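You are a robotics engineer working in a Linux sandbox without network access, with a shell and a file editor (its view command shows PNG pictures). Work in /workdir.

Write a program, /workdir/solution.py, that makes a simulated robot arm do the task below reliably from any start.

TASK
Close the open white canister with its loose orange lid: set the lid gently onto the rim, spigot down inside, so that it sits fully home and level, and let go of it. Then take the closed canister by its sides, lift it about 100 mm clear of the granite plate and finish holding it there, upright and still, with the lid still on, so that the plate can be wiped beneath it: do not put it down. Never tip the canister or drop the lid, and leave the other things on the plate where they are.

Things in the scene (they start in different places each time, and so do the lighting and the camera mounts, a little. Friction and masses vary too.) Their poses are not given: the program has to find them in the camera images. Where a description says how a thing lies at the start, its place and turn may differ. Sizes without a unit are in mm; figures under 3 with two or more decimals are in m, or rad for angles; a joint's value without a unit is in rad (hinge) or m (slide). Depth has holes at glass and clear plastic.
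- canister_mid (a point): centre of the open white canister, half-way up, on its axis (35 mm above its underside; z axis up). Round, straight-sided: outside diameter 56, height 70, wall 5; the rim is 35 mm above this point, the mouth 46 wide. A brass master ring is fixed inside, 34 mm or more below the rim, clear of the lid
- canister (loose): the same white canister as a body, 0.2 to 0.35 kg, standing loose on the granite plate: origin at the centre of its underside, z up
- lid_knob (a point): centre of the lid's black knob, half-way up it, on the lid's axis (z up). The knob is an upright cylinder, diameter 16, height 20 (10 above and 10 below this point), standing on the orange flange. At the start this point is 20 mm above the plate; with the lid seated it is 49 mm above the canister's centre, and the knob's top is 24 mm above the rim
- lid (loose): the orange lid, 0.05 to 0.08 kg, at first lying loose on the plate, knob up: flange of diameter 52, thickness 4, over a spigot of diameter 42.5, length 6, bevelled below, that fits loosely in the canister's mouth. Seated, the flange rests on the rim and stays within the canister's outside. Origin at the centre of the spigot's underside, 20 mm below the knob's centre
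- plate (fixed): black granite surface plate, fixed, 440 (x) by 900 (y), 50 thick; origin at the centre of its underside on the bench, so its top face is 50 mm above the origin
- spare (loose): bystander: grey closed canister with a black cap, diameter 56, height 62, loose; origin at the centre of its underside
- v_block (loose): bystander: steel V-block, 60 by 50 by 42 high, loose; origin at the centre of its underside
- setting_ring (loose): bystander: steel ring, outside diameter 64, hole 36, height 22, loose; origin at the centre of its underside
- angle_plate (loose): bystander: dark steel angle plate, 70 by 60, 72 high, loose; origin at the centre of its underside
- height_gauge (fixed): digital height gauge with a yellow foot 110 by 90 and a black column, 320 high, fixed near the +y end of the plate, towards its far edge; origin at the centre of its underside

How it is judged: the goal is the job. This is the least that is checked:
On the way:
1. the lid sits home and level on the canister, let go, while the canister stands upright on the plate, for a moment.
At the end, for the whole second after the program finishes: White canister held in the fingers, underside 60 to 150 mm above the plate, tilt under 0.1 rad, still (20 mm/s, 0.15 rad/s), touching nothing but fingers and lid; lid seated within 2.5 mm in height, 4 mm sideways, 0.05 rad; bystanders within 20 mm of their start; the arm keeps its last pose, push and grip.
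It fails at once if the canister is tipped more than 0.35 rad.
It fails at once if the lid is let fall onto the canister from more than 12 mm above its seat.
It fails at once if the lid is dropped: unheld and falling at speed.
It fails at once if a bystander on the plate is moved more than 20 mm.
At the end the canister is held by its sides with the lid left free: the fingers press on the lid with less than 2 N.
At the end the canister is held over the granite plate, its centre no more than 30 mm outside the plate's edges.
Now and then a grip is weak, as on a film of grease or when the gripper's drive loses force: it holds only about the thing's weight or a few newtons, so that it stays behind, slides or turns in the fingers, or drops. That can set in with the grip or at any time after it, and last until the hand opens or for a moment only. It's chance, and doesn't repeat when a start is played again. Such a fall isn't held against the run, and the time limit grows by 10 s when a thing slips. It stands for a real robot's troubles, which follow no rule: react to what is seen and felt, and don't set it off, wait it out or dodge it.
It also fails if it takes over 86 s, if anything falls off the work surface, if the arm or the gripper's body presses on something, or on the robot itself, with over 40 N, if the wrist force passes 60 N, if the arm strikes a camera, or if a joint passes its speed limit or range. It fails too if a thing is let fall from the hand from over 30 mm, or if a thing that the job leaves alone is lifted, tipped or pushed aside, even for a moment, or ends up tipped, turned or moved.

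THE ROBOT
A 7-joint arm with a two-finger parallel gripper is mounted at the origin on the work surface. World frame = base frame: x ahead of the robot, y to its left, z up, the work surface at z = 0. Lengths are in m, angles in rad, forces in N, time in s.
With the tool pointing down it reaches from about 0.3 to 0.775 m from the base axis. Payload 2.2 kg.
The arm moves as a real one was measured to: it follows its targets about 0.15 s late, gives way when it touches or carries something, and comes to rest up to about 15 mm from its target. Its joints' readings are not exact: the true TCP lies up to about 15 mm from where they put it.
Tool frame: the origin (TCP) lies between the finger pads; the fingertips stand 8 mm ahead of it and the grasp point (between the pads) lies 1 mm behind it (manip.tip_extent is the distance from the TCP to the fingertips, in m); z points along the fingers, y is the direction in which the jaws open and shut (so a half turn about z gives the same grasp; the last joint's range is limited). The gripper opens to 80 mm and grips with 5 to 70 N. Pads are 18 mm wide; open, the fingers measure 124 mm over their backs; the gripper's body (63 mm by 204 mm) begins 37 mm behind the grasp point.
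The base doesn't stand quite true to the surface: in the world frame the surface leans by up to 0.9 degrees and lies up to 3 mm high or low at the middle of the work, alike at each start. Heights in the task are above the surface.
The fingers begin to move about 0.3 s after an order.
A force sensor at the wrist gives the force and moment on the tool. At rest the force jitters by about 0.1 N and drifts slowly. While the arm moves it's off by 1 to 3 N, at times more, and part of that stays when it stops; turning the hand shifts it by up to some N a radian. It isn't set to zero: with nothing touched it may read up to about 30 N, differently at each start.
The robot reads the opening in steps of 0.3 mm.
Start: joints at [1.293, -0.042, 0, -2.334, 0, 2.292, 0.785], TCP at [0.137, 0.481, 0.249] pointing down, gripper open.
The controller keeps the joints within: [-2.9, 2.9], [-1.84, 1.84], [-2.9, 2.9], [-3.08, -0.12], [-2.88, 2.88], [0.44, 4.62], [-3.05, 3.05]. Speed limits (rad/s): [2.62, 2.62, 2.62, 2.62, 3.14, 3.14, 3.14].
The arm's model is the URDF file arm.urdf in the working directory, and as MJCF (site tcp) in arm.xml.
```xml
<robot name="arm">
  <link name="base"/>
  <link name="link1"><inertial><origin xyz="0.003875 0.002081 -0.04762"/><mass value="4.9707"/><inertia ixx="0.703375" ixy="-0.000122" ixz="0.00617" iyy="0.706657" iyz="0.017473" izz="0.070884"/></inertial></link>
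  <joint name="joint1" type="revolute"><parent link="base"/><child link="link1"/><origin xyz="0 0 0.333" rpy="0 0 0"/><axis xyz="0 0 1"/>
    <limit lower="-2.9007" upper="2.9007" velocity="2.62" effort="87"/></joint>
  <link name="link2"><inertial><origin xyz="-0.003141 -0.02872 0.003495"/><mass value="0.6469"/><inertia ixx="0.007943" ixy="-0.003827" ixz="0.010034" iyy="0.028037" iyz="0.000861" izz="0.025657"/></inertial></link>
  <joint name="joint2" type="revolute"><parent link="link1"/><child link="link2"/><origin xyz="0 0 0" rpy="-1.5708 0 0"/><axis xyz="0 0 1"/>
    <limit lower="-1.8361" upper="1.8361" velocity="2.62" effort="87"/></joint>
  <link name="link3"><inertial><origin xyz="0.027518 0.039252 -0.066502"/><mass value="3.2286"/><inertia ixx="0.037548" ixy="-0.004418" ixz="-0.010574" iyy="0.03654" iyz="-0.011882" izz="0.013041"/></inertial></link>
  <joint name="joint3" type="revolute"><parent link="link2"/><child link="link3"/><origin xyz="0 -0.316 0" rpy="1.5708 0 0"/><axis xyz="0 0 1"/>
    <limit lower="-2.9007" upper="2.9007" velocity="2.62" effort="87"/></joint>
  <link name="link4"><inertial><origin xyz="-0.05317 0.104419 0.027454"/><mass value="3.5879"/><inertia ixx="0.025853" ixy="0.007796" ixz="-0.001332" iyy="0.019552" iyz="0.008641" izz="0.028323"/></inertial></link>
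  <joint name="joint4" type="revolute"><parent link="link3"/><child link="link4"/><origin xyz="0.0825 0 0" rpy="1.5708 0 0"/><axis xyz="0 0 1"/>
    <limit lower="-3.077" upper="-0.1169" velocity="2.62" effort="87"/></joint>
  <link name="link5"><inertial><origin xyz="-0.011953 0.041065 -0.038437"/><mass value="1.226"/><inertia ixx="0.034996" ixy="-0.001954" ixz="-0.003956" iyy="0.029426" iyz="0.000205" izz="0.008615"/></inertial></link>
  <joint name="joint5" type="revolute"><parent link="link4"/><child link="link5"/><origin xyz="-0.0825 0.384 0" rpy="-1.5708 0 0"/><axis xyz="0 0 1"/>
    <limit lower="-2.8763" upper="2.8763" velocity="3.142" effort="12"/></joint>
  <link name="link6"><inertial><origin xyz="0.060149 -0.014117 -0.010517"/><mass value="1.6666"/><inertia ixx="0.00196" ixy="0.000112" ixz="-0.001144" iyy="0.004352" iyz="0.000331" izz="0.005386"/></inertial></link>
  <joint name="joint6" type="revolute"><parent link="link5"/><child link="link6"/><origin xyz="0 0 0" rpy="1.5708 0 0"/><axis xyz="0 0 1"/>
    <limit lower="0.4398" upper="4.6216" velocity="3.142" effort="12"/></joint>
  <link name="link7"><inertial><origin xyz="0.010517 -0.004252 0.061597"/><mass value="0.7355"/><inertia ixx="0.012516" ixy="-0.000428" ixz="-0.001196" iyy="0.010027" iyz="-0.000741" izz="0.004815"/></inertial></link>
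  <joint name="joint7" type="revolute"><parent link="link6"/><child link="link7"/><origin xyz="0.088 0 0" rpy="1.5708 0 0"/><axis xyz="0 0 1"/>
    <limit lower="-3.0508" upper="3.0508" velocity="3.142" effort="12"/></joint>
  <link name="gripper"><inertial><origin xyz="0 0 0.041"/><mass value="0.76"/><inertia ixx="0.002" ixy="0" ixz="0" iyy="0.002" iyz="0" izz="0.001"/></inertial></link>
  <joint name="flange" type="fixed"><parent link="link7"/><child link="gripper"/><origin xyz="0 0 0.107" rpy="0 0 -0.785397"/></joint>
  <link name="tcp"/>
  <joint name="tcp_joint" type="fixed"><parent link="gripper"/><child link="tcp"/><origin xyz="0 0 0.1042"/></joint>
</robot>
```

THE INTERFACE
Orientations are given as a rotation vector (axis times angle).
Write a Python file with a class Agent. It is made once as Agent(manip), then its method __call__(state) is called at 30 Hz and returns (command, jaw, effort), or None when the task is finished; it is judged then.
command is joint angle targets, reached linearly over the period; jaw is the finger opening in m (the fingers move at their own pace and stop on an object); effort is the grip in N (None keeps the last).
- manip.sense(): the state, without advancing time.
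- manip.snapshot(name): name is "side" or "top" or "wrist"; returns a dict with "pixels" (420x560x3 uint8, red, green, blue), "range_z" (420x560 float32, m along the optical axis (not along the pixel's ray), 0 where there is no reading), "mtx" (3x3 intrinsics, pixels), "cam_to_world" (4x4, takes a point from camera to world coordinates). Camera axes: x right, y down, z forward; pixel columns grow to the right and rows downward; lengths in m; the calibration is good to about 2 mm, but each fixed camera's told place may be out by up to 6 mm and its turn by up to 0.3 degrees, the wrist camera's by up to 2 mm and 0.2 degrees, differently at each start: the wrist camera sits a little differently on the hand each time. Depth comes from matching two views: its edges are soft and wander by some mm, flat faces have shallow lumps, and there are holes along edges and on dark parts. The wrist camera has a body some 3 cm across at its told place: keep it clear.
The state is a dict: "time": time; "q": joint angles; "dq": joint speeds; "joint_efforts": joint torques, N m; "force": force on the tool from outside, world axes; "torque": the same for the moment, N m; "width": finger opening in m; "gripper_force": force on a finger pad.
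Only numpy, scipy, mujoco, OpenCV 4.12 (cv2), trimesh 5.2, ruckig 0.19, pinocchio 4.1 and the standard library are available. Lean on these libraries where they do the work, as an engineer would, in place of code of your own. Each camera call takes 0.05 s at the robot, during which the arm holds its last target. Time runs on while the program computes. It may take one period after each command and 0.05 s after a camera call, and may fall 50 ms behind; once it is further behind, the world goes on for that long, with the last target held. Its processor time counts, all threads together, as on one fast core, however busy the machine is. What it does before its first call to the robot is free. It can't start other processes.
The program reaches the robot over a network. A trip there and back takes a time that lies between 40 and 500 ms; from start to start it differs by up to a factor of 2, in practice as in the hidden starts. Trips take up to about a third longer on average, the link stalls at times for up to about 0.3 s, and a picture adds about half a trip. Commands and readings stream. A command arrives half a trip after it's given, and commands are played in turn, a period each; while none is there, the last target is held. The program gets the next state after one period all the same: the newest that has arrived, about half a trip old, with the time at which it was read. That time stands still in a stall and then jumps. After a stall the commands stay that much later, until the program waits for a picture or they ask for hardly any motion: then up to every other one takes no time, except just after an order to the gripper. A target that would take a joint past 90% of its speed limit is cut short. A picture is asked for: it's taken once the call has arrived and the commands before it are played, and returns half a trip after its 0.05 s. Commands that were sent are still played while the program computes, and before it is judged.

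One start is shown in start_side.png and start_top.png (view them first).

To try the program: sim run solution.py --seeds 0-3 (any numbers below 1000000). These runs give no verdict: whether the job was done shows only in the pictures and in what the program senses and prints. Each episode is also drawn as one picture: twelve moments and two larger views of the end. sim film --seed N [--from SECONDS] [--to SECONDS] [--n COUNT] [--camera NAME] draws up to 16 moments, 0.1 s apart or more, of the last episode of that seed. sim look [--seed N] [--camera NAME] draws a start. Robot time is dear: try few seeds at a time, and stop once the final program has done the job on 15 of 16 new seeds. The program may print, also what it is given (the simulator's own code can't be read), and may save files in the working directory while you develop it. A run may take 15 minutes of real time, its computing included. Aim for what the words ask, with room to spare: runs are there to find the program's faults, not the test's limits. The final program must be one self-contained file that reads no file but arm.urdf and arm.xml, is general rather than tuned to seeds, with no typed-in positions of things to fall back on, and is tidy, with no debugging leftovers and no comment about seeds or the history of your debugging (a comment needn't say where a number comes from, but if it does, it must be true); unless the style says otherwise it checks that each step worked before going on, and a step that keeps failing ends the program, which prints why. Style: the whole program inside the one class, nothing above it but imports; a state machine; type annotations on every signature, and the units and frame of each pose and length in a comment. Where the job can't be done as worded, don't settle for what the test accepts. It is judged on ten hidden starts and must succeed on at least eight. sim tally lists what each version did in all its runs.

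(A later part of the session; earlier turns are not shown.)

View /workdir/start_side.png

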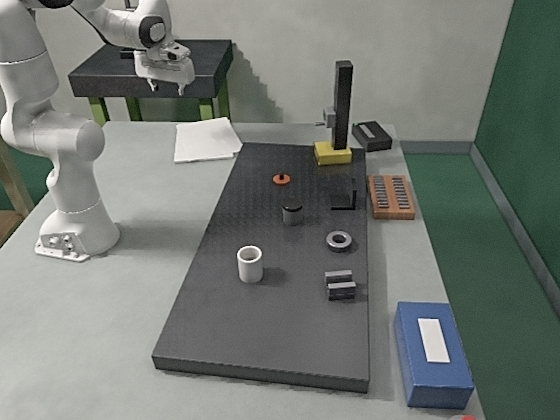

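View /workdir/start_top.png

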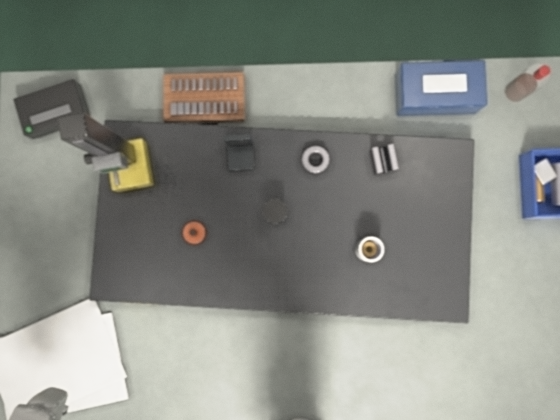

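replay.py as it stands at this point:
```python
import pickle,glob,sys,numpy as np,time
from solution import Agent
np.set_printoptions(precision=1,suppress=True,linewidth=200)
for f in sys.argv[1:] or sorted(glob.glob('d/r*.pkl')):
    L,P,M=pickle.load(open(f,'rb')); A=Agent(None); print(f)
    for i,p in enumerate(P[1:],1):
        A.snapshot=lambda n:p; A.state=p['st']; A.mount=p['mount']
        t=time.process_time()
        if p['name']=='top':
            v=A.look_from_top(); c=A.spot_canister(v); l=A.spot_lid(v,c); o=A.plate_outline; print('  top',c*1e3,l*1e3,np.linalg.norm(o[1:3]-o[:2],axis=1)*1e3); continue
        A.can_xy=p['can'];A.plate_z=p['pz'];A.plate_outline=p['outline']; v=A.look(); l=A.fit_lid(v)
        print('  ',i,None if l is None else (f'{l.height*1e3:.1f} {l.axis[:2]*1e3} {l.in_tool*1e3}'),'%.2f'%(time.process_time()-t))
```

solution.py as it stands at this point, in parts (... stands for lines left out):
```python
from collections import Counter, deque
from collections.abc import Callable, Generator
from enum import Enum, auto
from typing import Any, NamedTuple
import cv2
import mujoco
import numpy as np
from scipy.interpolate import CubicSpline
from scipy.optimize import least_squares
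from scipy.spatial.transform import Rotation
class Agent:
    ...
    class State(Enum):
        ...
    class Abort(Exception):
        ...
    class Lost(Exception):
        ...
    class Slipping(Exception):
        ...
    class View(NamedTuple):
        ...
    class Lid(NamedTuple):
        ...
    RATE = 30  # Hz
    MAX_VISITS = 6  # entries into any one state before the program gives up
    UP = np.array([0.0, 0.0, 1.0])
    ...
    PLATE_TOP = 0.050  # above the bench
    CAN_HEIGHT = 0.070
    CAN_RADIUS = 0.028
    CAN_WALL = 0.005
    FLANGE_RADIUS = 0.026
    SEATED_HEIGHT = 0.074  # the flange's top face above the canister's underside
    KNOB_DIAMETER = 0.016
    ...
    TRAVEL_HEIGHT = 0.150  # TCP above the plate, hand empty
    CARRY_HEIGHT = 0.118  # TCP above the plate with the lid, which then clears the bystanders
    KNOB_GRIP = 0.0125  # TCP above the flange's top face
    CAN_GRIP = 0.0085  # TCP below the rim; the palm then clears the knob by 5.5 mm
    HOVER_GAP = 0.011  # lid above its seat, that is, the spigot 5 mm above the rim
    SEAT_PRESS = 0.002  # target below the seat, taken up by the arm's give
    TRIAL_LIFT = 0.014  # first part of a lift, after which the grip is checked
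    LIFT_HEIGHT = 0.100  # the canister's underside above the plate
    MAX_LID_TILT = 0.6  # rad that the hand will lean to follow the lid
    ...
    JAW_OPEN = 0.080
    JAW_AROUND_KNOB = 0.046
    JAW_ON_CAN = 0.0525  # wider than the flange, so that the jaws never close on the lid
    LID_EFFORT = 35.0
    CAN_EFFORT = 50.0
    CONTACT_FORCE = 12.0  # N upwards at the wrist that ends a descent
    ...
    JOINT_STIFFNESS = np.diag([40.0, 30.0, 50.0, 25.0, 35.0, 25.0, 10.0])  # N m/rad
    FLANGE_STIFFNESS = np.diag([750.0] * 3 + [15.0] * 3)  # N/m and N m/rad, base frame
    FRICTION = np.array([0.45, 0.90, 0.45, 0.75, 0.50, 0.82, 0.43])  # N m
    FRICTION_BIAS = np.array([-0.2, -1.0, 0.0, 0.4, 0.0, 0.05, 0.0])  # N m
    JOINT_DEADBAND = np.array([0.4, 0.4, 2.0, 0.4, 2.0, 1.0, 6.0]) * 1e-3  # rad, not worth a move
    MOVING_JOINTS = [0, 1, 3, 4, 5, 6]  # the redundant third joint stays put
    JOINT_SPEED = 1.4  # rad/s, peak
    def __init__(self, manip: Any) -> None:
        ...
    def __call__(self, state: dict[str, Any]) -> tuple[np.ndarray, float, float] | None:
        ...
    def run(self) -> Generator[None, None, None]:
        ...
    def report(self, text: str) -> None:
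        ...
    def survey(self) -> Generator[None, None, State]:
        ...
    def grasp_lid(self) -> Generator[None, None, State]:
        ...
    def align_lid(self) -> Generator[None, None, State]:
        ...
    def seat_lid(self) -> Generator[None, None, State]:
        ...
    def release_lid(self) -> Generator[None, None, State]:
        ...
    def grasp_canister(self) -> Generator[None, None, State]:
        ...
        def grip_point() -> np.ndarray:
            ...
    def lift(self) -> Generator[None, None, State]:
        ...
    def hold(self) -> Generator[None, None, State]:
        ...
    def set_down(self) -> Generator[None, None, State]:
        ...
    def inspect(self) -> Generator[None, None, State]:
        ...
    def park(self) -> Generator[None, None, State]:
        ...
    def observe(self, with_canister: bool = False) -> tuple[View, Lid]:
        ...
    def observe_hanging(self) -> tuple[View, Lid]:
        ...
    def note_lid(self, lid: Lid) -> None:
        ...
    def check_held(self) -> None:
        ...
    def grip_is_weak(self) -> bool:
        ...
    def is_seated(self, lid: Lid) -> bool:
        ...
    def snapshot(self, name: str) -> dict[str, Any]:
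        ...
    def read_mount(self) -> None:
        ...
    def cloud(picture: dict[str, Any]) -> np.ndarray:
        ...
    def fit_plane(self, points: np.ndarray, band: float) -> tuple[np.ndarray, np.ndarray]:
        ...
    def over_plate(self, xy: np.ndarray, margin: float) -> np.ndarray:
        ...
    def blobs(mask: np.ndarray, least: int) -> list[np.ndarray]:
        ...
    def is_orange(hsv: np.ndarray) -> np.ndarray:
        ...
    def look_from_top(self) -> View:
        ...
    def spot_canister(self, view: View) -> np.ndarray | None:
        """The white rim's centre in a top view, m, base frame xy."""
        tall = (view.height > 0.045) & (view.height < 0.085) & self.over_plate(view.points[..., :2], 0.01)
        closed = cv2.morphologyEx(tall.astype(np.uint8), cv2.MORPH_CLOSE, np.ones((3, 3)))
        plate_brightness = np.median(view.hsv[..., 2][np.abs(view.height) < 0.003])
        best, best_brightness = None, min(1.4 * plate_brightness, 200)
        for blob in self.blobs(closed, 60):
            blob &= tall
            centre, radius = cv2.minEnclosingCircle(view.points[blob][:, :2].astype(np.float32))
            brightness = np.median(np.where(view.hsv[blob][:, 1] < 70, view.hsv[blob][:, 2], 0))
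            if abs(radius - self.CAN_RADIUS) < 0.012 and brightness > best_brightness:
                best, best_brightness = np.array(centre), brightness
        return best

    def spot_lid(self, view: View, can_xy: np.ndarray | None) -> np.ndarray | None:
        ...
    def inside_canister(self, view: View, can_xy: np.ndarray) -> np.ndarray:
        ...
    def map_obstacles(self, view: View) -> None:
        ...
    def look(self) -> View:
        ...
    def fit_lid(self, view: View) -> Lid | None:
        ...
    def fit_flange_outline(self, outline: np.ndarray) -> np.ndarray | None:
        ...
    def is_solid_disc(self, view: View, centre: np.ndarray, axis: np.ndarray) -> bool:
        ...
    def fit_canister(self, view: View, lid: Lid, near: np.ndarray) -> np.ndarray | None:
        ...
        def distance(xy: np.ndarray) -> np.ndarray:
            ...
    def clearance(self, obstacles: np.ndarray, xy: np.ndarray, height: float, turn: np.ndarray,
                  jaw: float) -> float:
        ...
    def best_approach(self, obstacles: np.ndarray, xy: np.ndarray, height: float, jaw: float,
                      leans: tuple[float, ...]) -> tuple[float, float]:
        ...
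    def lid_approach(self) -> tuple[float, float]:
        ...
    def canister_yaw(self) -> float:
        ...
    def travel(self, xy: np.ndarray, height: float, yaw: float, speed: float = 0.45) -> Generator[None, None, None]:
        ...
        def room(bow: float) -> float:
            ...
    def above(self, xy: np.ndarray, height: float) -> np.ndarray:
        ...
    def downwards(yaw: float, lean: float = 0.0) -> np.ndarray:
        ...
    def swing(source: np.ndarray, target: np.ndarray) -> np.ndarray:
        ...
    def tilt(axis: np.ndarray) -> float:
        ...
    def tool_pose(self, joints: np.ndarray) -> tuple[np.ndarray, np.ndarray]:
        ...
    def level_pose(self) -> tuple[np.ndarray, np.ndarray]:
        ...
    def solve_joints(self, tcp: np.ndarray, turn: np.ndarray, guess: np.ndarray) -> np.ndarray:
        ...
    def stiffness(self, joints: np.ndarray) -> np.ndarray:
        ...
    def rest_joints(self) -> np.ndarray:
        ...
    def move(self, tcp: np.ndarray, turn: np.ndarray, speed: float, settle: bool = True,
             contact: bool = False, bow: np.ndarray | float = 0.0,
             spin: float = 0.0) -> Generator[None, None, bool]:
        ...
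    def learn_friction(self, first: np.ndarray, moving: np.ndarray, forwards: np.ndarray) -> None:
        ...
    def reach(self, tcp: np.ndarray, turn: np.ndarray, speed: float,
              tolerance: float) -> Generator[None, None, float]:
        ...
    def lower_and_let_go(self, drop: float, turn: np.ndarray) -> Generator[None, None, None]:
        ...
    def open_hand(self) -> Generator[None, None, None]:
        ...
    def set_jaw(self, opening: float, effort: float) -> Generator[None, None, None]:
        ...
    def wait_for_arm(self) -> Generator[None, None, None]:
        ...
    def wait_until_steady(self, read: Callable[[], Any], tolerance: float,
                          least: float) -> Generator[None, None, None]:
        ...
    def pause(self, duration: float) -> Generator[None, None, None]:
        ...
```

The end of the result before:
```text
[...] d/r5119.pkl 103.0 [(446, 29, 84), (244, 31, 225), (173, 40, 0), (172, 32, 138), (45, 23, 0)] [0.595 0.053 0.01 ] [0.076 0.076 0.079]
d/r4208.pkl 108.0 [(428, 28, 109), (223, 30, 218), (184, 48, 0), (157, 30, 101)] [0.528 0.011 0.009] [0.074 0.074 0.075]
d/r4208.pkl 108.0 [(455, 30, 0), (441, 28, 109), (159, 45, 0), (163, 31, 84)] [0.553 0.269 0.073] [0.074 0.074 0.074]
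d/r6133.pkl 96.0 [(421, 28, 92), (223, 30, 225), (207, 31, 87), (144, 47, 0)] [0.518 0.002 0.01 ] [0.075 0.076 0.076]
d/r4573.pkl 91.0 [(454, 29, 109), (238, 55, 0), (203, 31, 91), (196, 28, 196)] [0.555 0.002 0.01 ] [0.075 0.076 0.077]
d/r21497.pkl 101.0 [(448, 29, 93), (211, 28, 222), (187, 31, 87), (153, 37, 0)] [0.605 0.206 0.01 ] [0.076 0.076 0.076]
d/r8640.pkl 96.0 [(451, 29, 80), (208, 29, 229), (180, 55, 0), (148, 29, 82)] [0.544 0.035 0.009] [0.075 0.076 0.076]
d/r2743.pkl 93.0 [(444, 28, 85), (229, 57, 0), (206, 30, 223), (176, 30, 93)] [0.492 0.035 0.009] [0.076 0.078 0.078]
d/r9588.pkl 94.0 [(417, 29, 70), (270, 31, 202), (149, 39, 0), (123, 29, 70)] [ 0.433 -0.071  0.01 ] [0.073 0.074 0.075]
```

```bash
cd /workdir; cp head.txt ed5.py; cat >> ed5.py <<'E'
rep('''            if abs(radius - self.CAN_RADIUS) < 0.012 and brightness > best_brightness:
''','''            middle = np.linalg.norm(view.points[..., :2] - centre, axis=-1) < 0.012
            hollow = 2 * np.count_nonzero(middle & tall) <= np.count_nonzero(middle)
            if abs(radius - self.CAN_RADIUS) < 0.012 and hollow and brightness > best_brightness:
''')
open('solution.py','w').write(s)
E
python ed5.py; python replay.py 2>&1| grep -E "top|None|Error"; sed -n '460,$p' solution.py; awk 'length>120' solution.py
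```

```text
  top [530.4 202.5] [518.4   4.    8.9] [897.9 439.1]
  top [529.3 -10.7] [ 386.1 -289.7    8.9] [439.  899.6]
  top [ 530.4 -169.3] [605.1 205.9   9.8] [440.7 895. ]
  top [525.5 209. ] [491.7  35.4   8.8] [897.6 437.6]
  top [477.8 234.2] [502.6  41.4   9.6] [896.  438.1]
  top [555.  271.6] [528.5  10.7   8.9] [439.6 900.2]
    v=A.look_from_top(); c=A.spot_canister(v); l=A.spot_lid(v,c); o=A.plate_outline; print('  top',c*1e3,l*1e3,np.linalg.norm(o[1:3]-o[:2],axis=1)*1e3); continue
TypeError: unsupported operand type(s) for *: 'NoneType' and 'float'

    def fit_plane(self, points: np.ndarray, band: float) -> tuple[np.ndarray, np.ndarray]:
        """A point and the upward normal of the plane with most points within band, m, in their frame."""
        sample = self.random.choice(points, 600)
        a, b, c = sample.reshape(3, -1, 3)
        normals = np.cross(b - a, c - a)
        normals /= np.linalg.norm(normals, axis=1, keepdims=True) + 1e-15
        support = (np.abs(sample @ normals.T - np.sum(a * normals, axis=1)) < band).sum(axis=0)
        best = np.argmax(support * (np.abs(normals[:, 2]) > 0.3))
        middle, normal = a[best], normals[best]
        for _ in range(5):
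            kept = points[np.abs((points - middle) @ normal) < band]
            middle = kept.mean(axis=0)
            normal = np.linalg.eigh((kept - middle).T @ (kept - middle))[1][:, 0]
        return middle, normal * np.sign(normal[2])

    def over_plate(self, xy: np.ndarray, margin: float) -> np.ndarray:
        """Which points (m, base frame xy) lie inside the plate's outline grown by margin, m."""
        corners = self.plate_outline
        inside = np.ones(xy.shape[:-1], bool)
        for edge in (corners[1] - corners[0], corners[2] - corners[1]):
            length = np.linalg.norm(edge)
            inside &= np.abs((xy - corners.mean(axis=0)) @ edge / length) < length / 2 + margin
        return inside

    @staticmethod
    def blobs(mask: np.ndarray, least: int) -> list[np.ndarray]:
        """The mask's connected parts of at least that many pixels, largest first."""
        count, labels, stats, _ = cv2.connectedComponentsWithStats(mask.astype(np.uint8))
        areas = stats[:, cv2.CC_STAT_AREA]
        return [labels == i for i in sorted(range(1, count), key=lambda i: -areas[i]) if areas[i] >= least]

    @staticmethod
    def is_orange(hsv: np.ndarray) -> np.ndarray:
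        """A wide range of colour, as strong light turns the lid pale and yellowish."""
        return ((hsv[..., 0] < 32) | (hsv[..., 0] > 175)) & (hsv[..., 1] > 40) & (hsv[..., 2] > 50)

    def look_from_top(self) -> View:
        """Takes a top picture and finds the plate's plane and outline in it."""
        picture = self.snapshot("top")
        points = self.cloud(picture)
        flat = cv2.medianBlur((np.abs(points[..., 2] - self.PLATE_TOP) < 0.016).astype(np.uint8), 5)
        hsv = cv2.cvtColor(picture["pixels"], cv2.COLOR_RGB2HSV)
        faces = self.blobs(cv2.morphologyEx(flat & (hsv[..., 1] < 70), cv2.MORPH_OPEN, np.ones((9, 9))), 10000)
        if not faces:
            raise self.Abort("the top camera does not show the plate")
        face = points[faces[0] & np.isfinite(points[..., 2])]
        middle, normal = self.fit_plane(face[::10], 0.005)
        face = face[np.abs((face - middle) @ normal) < 0.004]
        self.plate_outline = cv2.boxPoints(cv2.minAreaRect(face[:, :2].astype(np.float32)))
        return self.View(points, (points - middle) @ normal, hsv, *self.level_pose())

    def spot_canister(self, view: View) -> np.ndarray | None:
        """The white rim's centre in a top view, m, base frame xy."""
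        tall = (view.height > 0.045) & (view.height < 0.085) & self.over_plate(view.points[..., :2], 0.01)
        closed = cv2.morphologyEx(tall.astype(np.uint8), cv2.MORPH_CLOSE, np.ones((3, 3)))
        plate_brightness = np.median(view.hsv[..., 2][np.abs(view.height) < 0.003])
        best, best_brightness = None, min(1.4 * plate_brightness, 200)
        for blob in self.blobs(closed, 60):
            blob &= tall
            centre, radius = cv2.minEnclosingCircle(view.points[blob][:, :2].astype(np.float32))
            brightness = np.median(np.where(view.hsv[blob][:, 1] < 70, view.hsv[blob][:, 2], 0))
            middle = np.linalg.norm(view.points[..., :2] - centre, axis=-1) < 0.012
            hollow = 2 * np.count_nonzero(middle & tall) <= np.count_nonzero(middle)
            if abs(radius - self.CAN_RADIUS) < 0.012 and hollow and brightness > best_brightness:
                best, best_brightness = np.array(centre), brightness
        return best

    def spot_lid(self, view: View, can_xy: np.ndarray | None) -> np.ndarray | None:
        """The reddest patch of the flange's size in a top view: base frame x and y, and height, m."""
        orange = self.is_orange(view.hsv) & (view.height > 0.003) & self.over_plate(view.points[..., :2], 0.0)
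        if can_xy is not None:
            orange &= ~self.inside_canister(view, can_xy)
        for blob in sorted(self.blobs(orange, 80), key=lambda blob: np.median((view.hsv[blob][:, 0] + 10) % 180)):
            height = np.percentile(view.height[blob], 50, method="nearest")
            flange = view.points[blob & (np.abs(view.height - height) < 0.008)]
            centre, radius = cv2.minEnclosingCircle(flange[:, :2].astype(np.float32))
            if abs(radius - self.FLANGE_RADIUS) < 0.010:
                return np.array([*centre, height])
        return None

    def inside_canister(self, view: View, can_xy: np.ndarray) -> np.ndarray:
        """The pixels deep in the canister at can_xy (m, base frame), where the brass ring is."""
        return (np.linalg.norm(view.points[..., :2] - can_xy, axis=-1) < self.CAN_RADIUS) & (view.height < 0.05)

    def map_obstacles(self, view: View) -> None:
        """Keeps all that stands on the plate in a top view, but for the lid and the canister."""
        standing = (view.height > 0.012) & self.over_plate(view.points[..., :2], 0.03)
        standing = cv2.morphologyEx(standing.astype(np.uint8), cv2.MORPH_OPEN, np.ones((2, 2))) > 0
        points = np.column_stack([view.points[standing][:, :2], view.height[standing]])
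        for xy in (self.lid_xy, self.can_xy):
            points = points[np.linalg.norm(points[:, :2] - xy, axis=1) > 0.038]
        self.obstacles = points[np.unique(np.round(points / 0.005), axis=0, return_index=True)[1]]
        self.registered = False

    def look(self) -> View:
        """Takes a wrist picture and renews the level frame from the plate in it."""
        picture = self.snapshot("wrist")
        tool = picture["cam_to_world"] @ np.linalg.inv(self.mount)
        tcp = tool[:3, 3]
        points = self.cloud(picture)
        sample = points[::5, ::5].reshape(-1, 3)
        sample = sample[self.over_plate(sample[:, :2], -0.02) & (np.abs(sample[:, 2] - self.plate_z) < 0.03)]
        if len(sample) < 300:
            raise self.Abort("the wrist camera does not show the plate")
        middle, normal = self.fit_plane(sample, 0.0015)
        self.level = self.swing(normal, self.UP)
        self.plate_z = float(tcp[2] - (tcp - middle) @ normal)
        points = (points - tcp) @ self.level.T + tcp
        hsv = cv2.cvtColor(picture["pixels"], cv2.COLOR_RGB2HSV)
        return self.View(points, points[..., 2] - self.plate_z, hsv, tcp, self.level @ tool[:3, :3])

    def fit_lid(self, view: View) -> Lid | None:
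        """The lid's pose from the plane and the outline of its flange in a wrist view."""
        orange = (self.is_orange(view.hsv) & (view.height > 0.002) & ~self.inside_canister(view, self.can_xy)
                  & self.over_plate(view.points[..., :2], 0.03))
        for blob in self.blobs(orange, 500)[:4]:
            middle, axis = self.fit_plane(view.points[blob], 0.0011)
            basis = self.swing(self.UP, axis)
            face = np.zeros(blob.shape, np.uint8)
            face[blob] = np.abs((view.points[blob] - middle) @ axis) < 0.0012
            contours, _ = cv2.findContours(face, cv2.RETR_EXTERNAL, cv2.CHAIN_APPROX_NONE)
            columns, rows = np.vstack(contours)[:, 0].T
            offset = self.fit_flange_outline(((view.points[rows, columns] - middle) @ basis)[:, :2])
            if offset is None:
                continue
            centre = middle + basis[:, :2] @ offset
            if self.is_solid_disc(view, centre, axis):
                return self.Lid(centre, axis, float(centre[2] - self.plate_z), (centre - view.tcp) @ view.turn)
        return None

    def fit_flange_outline(self, outline: np.ndarray) -> np.ndarray | None:
        """The centre of the flange-sized circle through most outline points; m, in the flange's plane."""
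        radius = self.FLANGE_RADIUS - 0.0006  # depth edges are eaten away a little
        a, b = self.random.choice(outline, (2, 400))
        chords = np.linalg.norm(b - a, axis=1, keepdims=True) + 1e-9
        across = (b - a)[:, ::-1] * [1, -1] / chords
        centres = (a + b) / 2 + across * np.sqrt(np.maximum(radius ** 2 - chords ** 2 / 4, 0))
        gaps = np.linalg.norm(outline - centres[:, None], axis=2) - radius
        centre = centres[np.argmax((np.abs(gaps) < 0.0007).sum(axis=1) - (gaps > 0.002).sum(axis=1))]
        for _ in range(2):
            arc = outline[np.abs(np.linalg.norm(outline - centre, axis=1) - radius) < 0.001]
            if len(arc) < 40:
                return None
            centre = least_squares(lambda c: np.linalg.norm(arc - c, axis=1) - radius, centre,
                                   loss="soft_l1", f_scale=0.0003, x_scale=0.001).x
        sectors = np.unique(np.floor(np.degrees(np.arctan2(*(arc - centre).T)) / 10))
        return centre if len(sectors) >= 12 else None

    def is_solid_disc(self, view: View, centre: np.ndarray, axis: np.ndarray) -> bool:
        """Whether a wrist view's rays end on a flange at centre (m, level frame) and none pass through."""
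        eye = view.tcp + view.turn @ self.mount[:3, 3]
        rays = view.points[::2, ::2].reshape(-1, 3) - eye
        hits = eye + rays * ((centre - eye) @ axis / (rays @ axis))[:, None]
        aimed = np.linalg.norm(hits - centre, axis=1) < self.FLANGE_RADIUS - 0.002
        above = (eye + rays[aimed] - centre) @ axis  # m
        return bool(aimed.sum() > 50 and np.mean(np.abs(above) < 0.0012) > 0.25 and np.mean(above < -0.002) < 0.06)

    def fit_canister(self, view: View, lid: Lid, near: np.ndarray) -> np.ndarray | None:
        """The axis, m, level frame xy, of the canister standing near that place in a wrist view."""
        wall = ((view.height > 0.040) & (view.height < self.CAN_HEIGHT + 0.001) & (view.hsv[..., 2] > 50)
                & (np.linalg.norm(view.points[..., :2] - near, axis=-1) < self.CAN_RADIUS + 0.03))
        points = view.points[wall]
        in_tool = (points - view.tcp) @ view.turn
        finger = (np.abs(in_tool[:, 0]) < 0.014) & (in_tool[:, 2] < 0.012)
        from_lid = points - lid.centre
        on_lid = (np.linalg.norm(from_lid, axis=1) < self.FLANGE_RADIUS + 0.001) & (from_lid @ lid.axis > -0.005)
        points = points[~finger & ~on_lid]
        if len(points) < 200:
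            return None
        points = points[::max(1, len(points) // 2000)]
        below_rim = points[:, 2] - self.plate_z - self.CAN_HEIGHT

        def distance(xy: np.ndarray) -> np.ndarray:
            """Of each point from the surface of a tube about xy, m."""
            from_mid_wall = np.linalg.norm(points[:, :2] - xy, axis=1) - self.CAN_RADIUS + self.CAN_WALL / 2
            return np.maximum(np.abs(from_mid_wall) - self.CAN_WALL / 2, below_rim)

        # The wall has two faces, so start from several places and keep the best fit.
        steps = np.linspace(-0.024, 0.024, 17)
        starts = near + np.dstack(np.meshgrid(steps, steps)).reshape(-1, 2)
        misfit = [np.minimum(np.abs(distance(xy)), 0.003).mean() for xy in starts]
        fit = min((least_squares(distance, starts[i], loss="cauchy", f_scale=0.0005, x_scale=0.001)
                   for i in np.argsort(misfit)[:4]), key=lambda fit: fit.cost)
        return fit.x if np.mean(np.abs(fit.fun) < 0.001) > 0.5 else None

    # ------------------------------------------------------------------ planning

    def clearance(self, obstacles: np.ndarray, xy: np.ndarray, height: float, turn: np.ndarray,
                  jaw: float) -> float:
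        """Least distance, m, of obstacles from the hand at xy (m, base frame), height and turn."""
        local = (obstacles - [*xy, height]) @ turn
        camera = self.mount[:3, 3]
        # Prisms that run back along the hand, m, tool frame: centre xy, half sizes, front face z.
        parts = (((0, 0), (0.012, jaw / 2 + 0.022), 0.008),  # fingers
                 ((0, 0), (0.032, 0.102), -0.037),  # gripper body
                 ((camera[0] - 0.015, camera[1]), (0.035, 0.025), camera[2] + 0.022),  # wrist camera
                 ((0, 0), (0.060, 0.060), -0.100))  # wrist
        gaps = (np.column_stack([np.abs(local[:, :2] - centre) - half, local[:, 2] - front])
                for centre, half, front in parts)
        return min(float(np.linalg.norm(np.maximum(gap, 0), axis=1).min(initial=1.0)) for gap in gaps)

    def best_approach(self, obstacles: np.ndarray, xy: np.ndarray, height: float, jaw: float,
                      leans: tuple[float, ...]) -> tuple[float, float]:
        """Yaw and lean, rad, with room for the hand at xy (m, base frame) and height.

        The first of the leans that gives ample room is taken, and else the roomiest of all.
        """
        bearing = np.arctan2(xy[1], xy[0])
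        obstacles = obstacles[np.linalg.norm(obstacles[:, :2] - xy, axis=1) < 0.17]
        yaws = bearing + np.linspace(-1.8, 3.1, 50)  # within the last joint's range
        options = []
        for lean in leans:
            room = np.array([self.clearance(obstacles, xy, height, self.downwards(yaw, lean), jaw) for yaw in yaws])
            best = np.argmax(np.minimum(room, 0.03) - 0.003 * np.abs(yaws - bearing))
            options.append((room[best], float(yaws[best]), lean))
            if room[best] > 0.008:
                break
        most, yaw, lean = max(options)
        if most < 0.002:
            raise self.Abort("there is no room for the hand")
        return yaw, lean

    def lid_approach(self) -> tuple[float, float]:
        """The yaw about base z and the lean, rad, at which to take the lid."""
        if np.linalg.norm(self.lid_xy - self.can_xy) < self.CAN_RADIUS:
            return self.canister_yaw(), 0.0
        angles = np.linspace(0, 2 * np.pi, 36)
        rim = [*self.can_xy, self.CAN_HEIGHT] + self.CAN_RADIUS * np.column_stack(
            [np.cos(angles), np.sin(angles), 0 * angles])
        return self.best_approach(np.vstack([self.obstacles, rim]), self.lid_xy, self.lid_height + self.KNOB_GRIP,
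                                  self.JAW_AROUND_KNOB, (0.0, 0.35, -0.35))

    def canister_yaw(self) -> float:
        """The yaw, rad about base z, at which to close and take the canister."""
        return self.best_approach(self.obstacles, self.can_xy, self.CAN_HEIGHT - self.CAN_GRIP,
                                  self.JAW_OPEN, (0.0,))[0]

    def travel(self, xy: np.ndarray, height: float, yaw: float, speed: float = 0.45) -> Generator[None, None, None]:
        """Takes the hand to xy (m, base frame), height and yaw, on a curve that avoids tall things."""
        start, _ = self.tool_pose(self.rest_joints())
        goal = self.above(xy, height)
        tall = self.obstacles[self.obstacles[:, 2] > 0.09]
        middle = (start + goal) / 2
        inwards = np.array([*-middle[:2], 0]) / np.hypot(*middle[:2])
        shares = np.linspace(0, 1, 12)[1:-1]

        def room(bow: float) -> float:
            """Least clearance, m, on the way when its middle is moved towards the base by bow, m."""
            way = (start + u * (goal - start) + 4 * u * (1 - u) * bow * inwards for u in shares)
            return min(self.clearance(tall, point[:2], point[2] - self.plate_z,
                                      self.downwards(self.yaw + u * (yaw - self.yaw)), self.JAW_OPEN)
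                       for u, point in zip(shares, way))

        spare = np.hypot(*middle[:2]) - 0.33  # m that the middle may move inwards within reach
        bows = np.linspace(min(0.0, spare), min(0.12, spare), 4)
        bow = max(bows, key=lambda bow: min(room(bow), 0.06) - 0.05 * abs(bow))
        if room(bow) < 0.01:
            raise self.Abort("there is no free way for the hand")
        spin, self.yaw = yaw - self.yaw, yaw
        if np.linalg.norm(goal - start) > 0.015 or abs(spin) > 0.15:
            yield from self.move(goal, self.downwards(yaw), speed, bow=bow * inwards, spin=spin)

    # ------------------------------------------------------------------ geometry

    def above(self, xy: np.ndarray, height: float) -> np.ndarray:
        """The point, m, level frame, at that height over xy."""
        return np.array([xy[0], xy[1], self.plate_z + height])

    @staticmethod
    def downwards(yaw: float, lean: float = 0.0) -> np.ndarray:
        """Tool to level frame for a downward hand, its x axis at yaw, leaning about its y; rad."""
        return Rotation.from_euler("ZYX", [yaw, lean, np.pi]).as_matrix()

    @staticmethod
    def swing(source: np.ndarray, target: np.ndarray) -> np.ndarray:
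        """The least rotation that takes one unit vector to another."""
        return Rotation.align_vectors(target, source)[0].as_matrix()

    @staticmethod
    def tilt(axis: np.ndarray) -> float:
        """The angle, rad, of a unit vector in the level frame from the vertical."""
        return float(np.arccos(min(axis[2], 1.0)))

    def tool_pose(self, joints: np.ndarray) -> tuple[np.ndarray, np.ndarray]:
        """The TCP, m, base frame, and the rotation from tool to base frame."""
        self.data.qpos[:] = joints
        mujoco.mj_kinematics(self.model, self.data)
        mujoco.mj_comPos(self.model, self.data)
        site = self.data.site("tcp")
        return site.xpos.copy(), site.xmat.reshape(3, 3).copy()

    def level_pose(self) -> tuple[np.ndarray, np.ndarray]:
        """The TCP now, m, and the rotation from tool to level frame."""
        tcp, turn = self.tool_pose(self.state["q"])
        return tcp, self.level @ turn

    def solve_joints(self, tcp: np.ndarray, turn: np.ndarray, guess: np.ndarray) -> np.ndarray:
        """Joints, rad, near the guess for a TCP (m, base frame) and a tool to base rotation."""
        joints, jacobian = guess.copy(), np.zeros((6, 7))
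        for _ in range(30):
            here, facing = self.tool_pose(joints)
            error = np.append(tcp - here, Rotation.from_matrix(turn @ facing.T).as_rotvec())
            if np.abs(error).max() < 1e-5:
                low, high = self.model.jnt_range.T
                if np.all((joints > low + 0.06) & (joints < high - 0.06)):
                    return joints
                break
            mujoco.mj_jacSite(self.model, self.data, jacobian[:3], jacobian[3:], self.model.site("tcp").id)
            joints[self.MOVING_JOINTS] += np.linalg.solve(jacobian[:, self.MOVING_JOINTS], error)
        raise self.Abort("the hand's target is out of reach")

    def stiffness(self, joints: np.ndarray) -> np.ndarray:
        """The servo's joint stiffness matrix, N m/rad."""
        self.tool_pose(joints)
        jacobian = np.zeros((6, 7))
        mujoco.mj_jacBody(self.model, self.data, jacobian[:3], jacobian[3:], self.model.body("gripper").id)
        return self.JOINT_STIFFNESS + jacobian.T @ self.FLANGE_STIFFNESS @ jacobian

    # ------------------------------------------------------------------ motion

    def rest_joints(self) -> np.ndarray:
        """Where the joints, rad, are or are about to come to rest."""
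        return self.state["q"].copy() if self.bound_for is None else self.bound_for

    def move(self, tcp: np.ndarray, turn: np.ndarray, speed: float, settle: bool = True,
             contact: bool = False, bow: np.ndarray | float = 0.0,
             spin: float = 0.0) -> Generator[None, None, bool]:
        """Moves to a TCP (m) and tool rotation in the level frame at a peak speed, m/s.

        The path is straight but for bow, m, base frame, which is added at its middle; spin, rad
        about base z, tells which way round to turn. The targets lead each joint by the torque at
        which it slides, so that friction does not stop it short. contact says that the move is
        meant to end on something. Returns False if a descent was blocked and the hand has backed off.
        """
        first = self.rest_joints()
        start, facing = self.tool_pose(first)
        total = Rotation.from_matrix(self.level.T @ turn @ facing.T)
        spin_vector = spin * self.UP
        trim = (total * Rotation.from_rotvec(-spin_vector)).as_rotvec()
        shares = np.linspace(0, 1, 13)
        knots = [first]
        for u in shares[1:]:
            rotation = Rotation.from_rotvec(u * trim) * Rotation.from_rotvec(u * spin_vector)
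            knots.append(self.solve_joints(start + u * (tcp - start) + 4 * u * (1 - u) * bow,
                                           rotation.as_matrix() @ facing, knots[-1]))
        path = CubicSpline(shares, knots)
        slopes = np.abs(path(shares, 1)).max(axis=0)
        moving = slopes > self.JOINT_DEADBAND
        length = np.linalg.norm(tcp - start)
        duration = max(0.3, 1.9 * length / speed, 1.9 * slopes.max() / self.JOINT_SPEED, 2.4 * np.sqrt(length))

        torque = self.stiffness(first) @ (self.command - first)
        free_force = self.state["force"][2]  # N
        descending = tcp[2] < start[2] - length / 2
        steps = int(np.ceil(duration * self.RATE))
        for step in range(1, steps + 1):
            t = step / steps
            u = t ** 3 * (10 - 15 * t + 6 * t * t)
            forwards = path(u, 1) > 0
            wanted = np.where(moving, np.where(forwards, self.slide_torque[1], self.slide_torque[0]), torque)
            wanted[2] = self.slide_torque[:, 2].mean()
            torque += (wanted - torque) * max(0.3, 1 / (steps - step + 1))
            self.bound_for = path(u)
            self.command = self.bound_for + np.linalg.solve(self.stiffness(self.bound_for), torque)
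            yield from self.pause(0.0)
            if descending and self.state["force"][2] - free_force > self.CONTACT_FORCE:
                self.report("the hand met something on its way down")
                here, facing = self.level_pose()
                yield from self.move(here + (0.0 if contact else 0.008) * self.UP, facing, 0.1, contact=True)
                return False
        if settle:
            yield from self.wait_for_arm()
            if not contact:
                ahead = (2 * forwards - 1) * (knots[-1] - np.array(knots))  # rad still to go at each knot
                steady = (ahead.min(axis=0) > -1e-4) | (ahead.max(axis=0) > 0.05)
                self.learn_friction(first, moving & steady, forwards)
        return True

    def learn_friction(self, first: np.ndarray, moving: np.ndarray, forwards: np.ndarray) -> None:
        """Renews the sliding torques from where the moving joints stopped; they set out from first, rad."""
        joints = self.state["q"]
        torque = self.stiffness(joints) @ (self.command - joints)
        for joint in np.flatnonzero(moving):
            side = int(forwards[joint])
            sign = 2 * side - 1
            change = torque[joint] - self.slide_torque[side, joint]
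            slid = sign * (joints[joint] - first[joint]) > 0.0003
            if slid or sign * change > 0:
                self.slide_torque[side, joint] += change
                self.slide_known[side, joint] = True
                if not self.slide_known[1 - side, joint]:
                    self.slide_torque[1 - side, joint] += change
                shortfall = 1.4 * self.FRICTION[joint] - np.diff(self.slide_torque[:, joint])[0]
                self.slide_torque[1 - side, joint] -= sign * max(shortfall, 0.0)

    def reach(self, tcp: np.ndarray, turn: np.ndarray, speed: float,
              tolerance: float) -> Generator[None, None, float]:
        """Moves as move does, correcting up to twice to within tolerance, m; returns the miss, m."""
        for _ in range(3):
            free = yield from self.move(tcp, turn, speed)
            miss = float(np.linalg.norm(self.level_pose()[0] - tcp))
            if miss < tolerance or not free:
                break
        return miss

    def lower_and_let_go(self, drop: float, turn: np.ndarray) -> Generator[None, None, None]:
        """Lowers what is in the fingers by drop, m, and lets go; turn is tool to level frame."""
        tcp, _ = self.level_pose()
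        if drop > 0.001:
            yield from self.move(tcp - drop * self.UP, turn, 0.05, contact=True)
        yield from self.open_hand()

    def open_hand(self) -> Generator[None, None, None]:
        """Opens as far as the approach to the thing in the fingers was planned for."""
        if self.jaw == self.JAW_ON_CAN:
            self.slide_torque = self.unloaded_slide_torque.copy()
        yield from self.set_jaw(self.JAW_OPEN if self.jaw >= self.JAW_ON_CAN else self.JAW_AROUND_KNOB,
                                self.LID_EFFORT)

    def set_jaw(self, opening: float, effort: float) -> Generator[None, None, None]:
        """Orders an opening, m, and a grip, N, and waits until the fingers have stopped."""
        self.held_width = None
        self.jaw, self.effort = opening, effort
        before = self.state["width"]
        if abs(before - opening) < 0.001:
            return
        for _ in range(2 * self.RATE):
            yield
            if abs(self.state["width"] - before) > 0.001:
                break
        yield from self.wait_until_steady(lambda: self.state["width"], 0.0002, 0.1)
        if self.state["width"] < opening - 0.005:
            raise self.Abort("the hand does not open")

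    def wait_for_arm(self) -> Generator[None, None, None]:
        """Waits until the last targets have reached the arm and it has come to rest."""
        yield from self.wait_until_steady(lambda: self.state["q"], 0.0003, self.trip + 0.2)
        self.bound_for = None

    def wait_until_steady(self, read: Callable[[], Any], tolerance: float,
                          least: float) -> Generator[None, None, None]:
        """Waits at least least, s, and then until a reading has kept within tolerance for 0.12 s."""
        yield from self.pause(least)
        history: deque = deque()
        for _ in range(2 * self.RATE):
            history.append((self.state["time"], read()))
            while len(history) > 1 and history[-1][0] - history[1][0] >= 0.12:
                history.popleft()
            if history[-1][0] - history[0][0] >= 0.12 and np.max(np.abs(history[-1][1] - history[0][1])) < tolerance:
                return
            yield from self.pause(0.0)

    def pause(self, duration: float) -> Generator[None, None, None]:
        """Holds the targets for duration, s, one period at least, and watches the grip."""
        for _ in range(max(1, round(duration * self.RATE))):
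            yield
            self.check_held()
```

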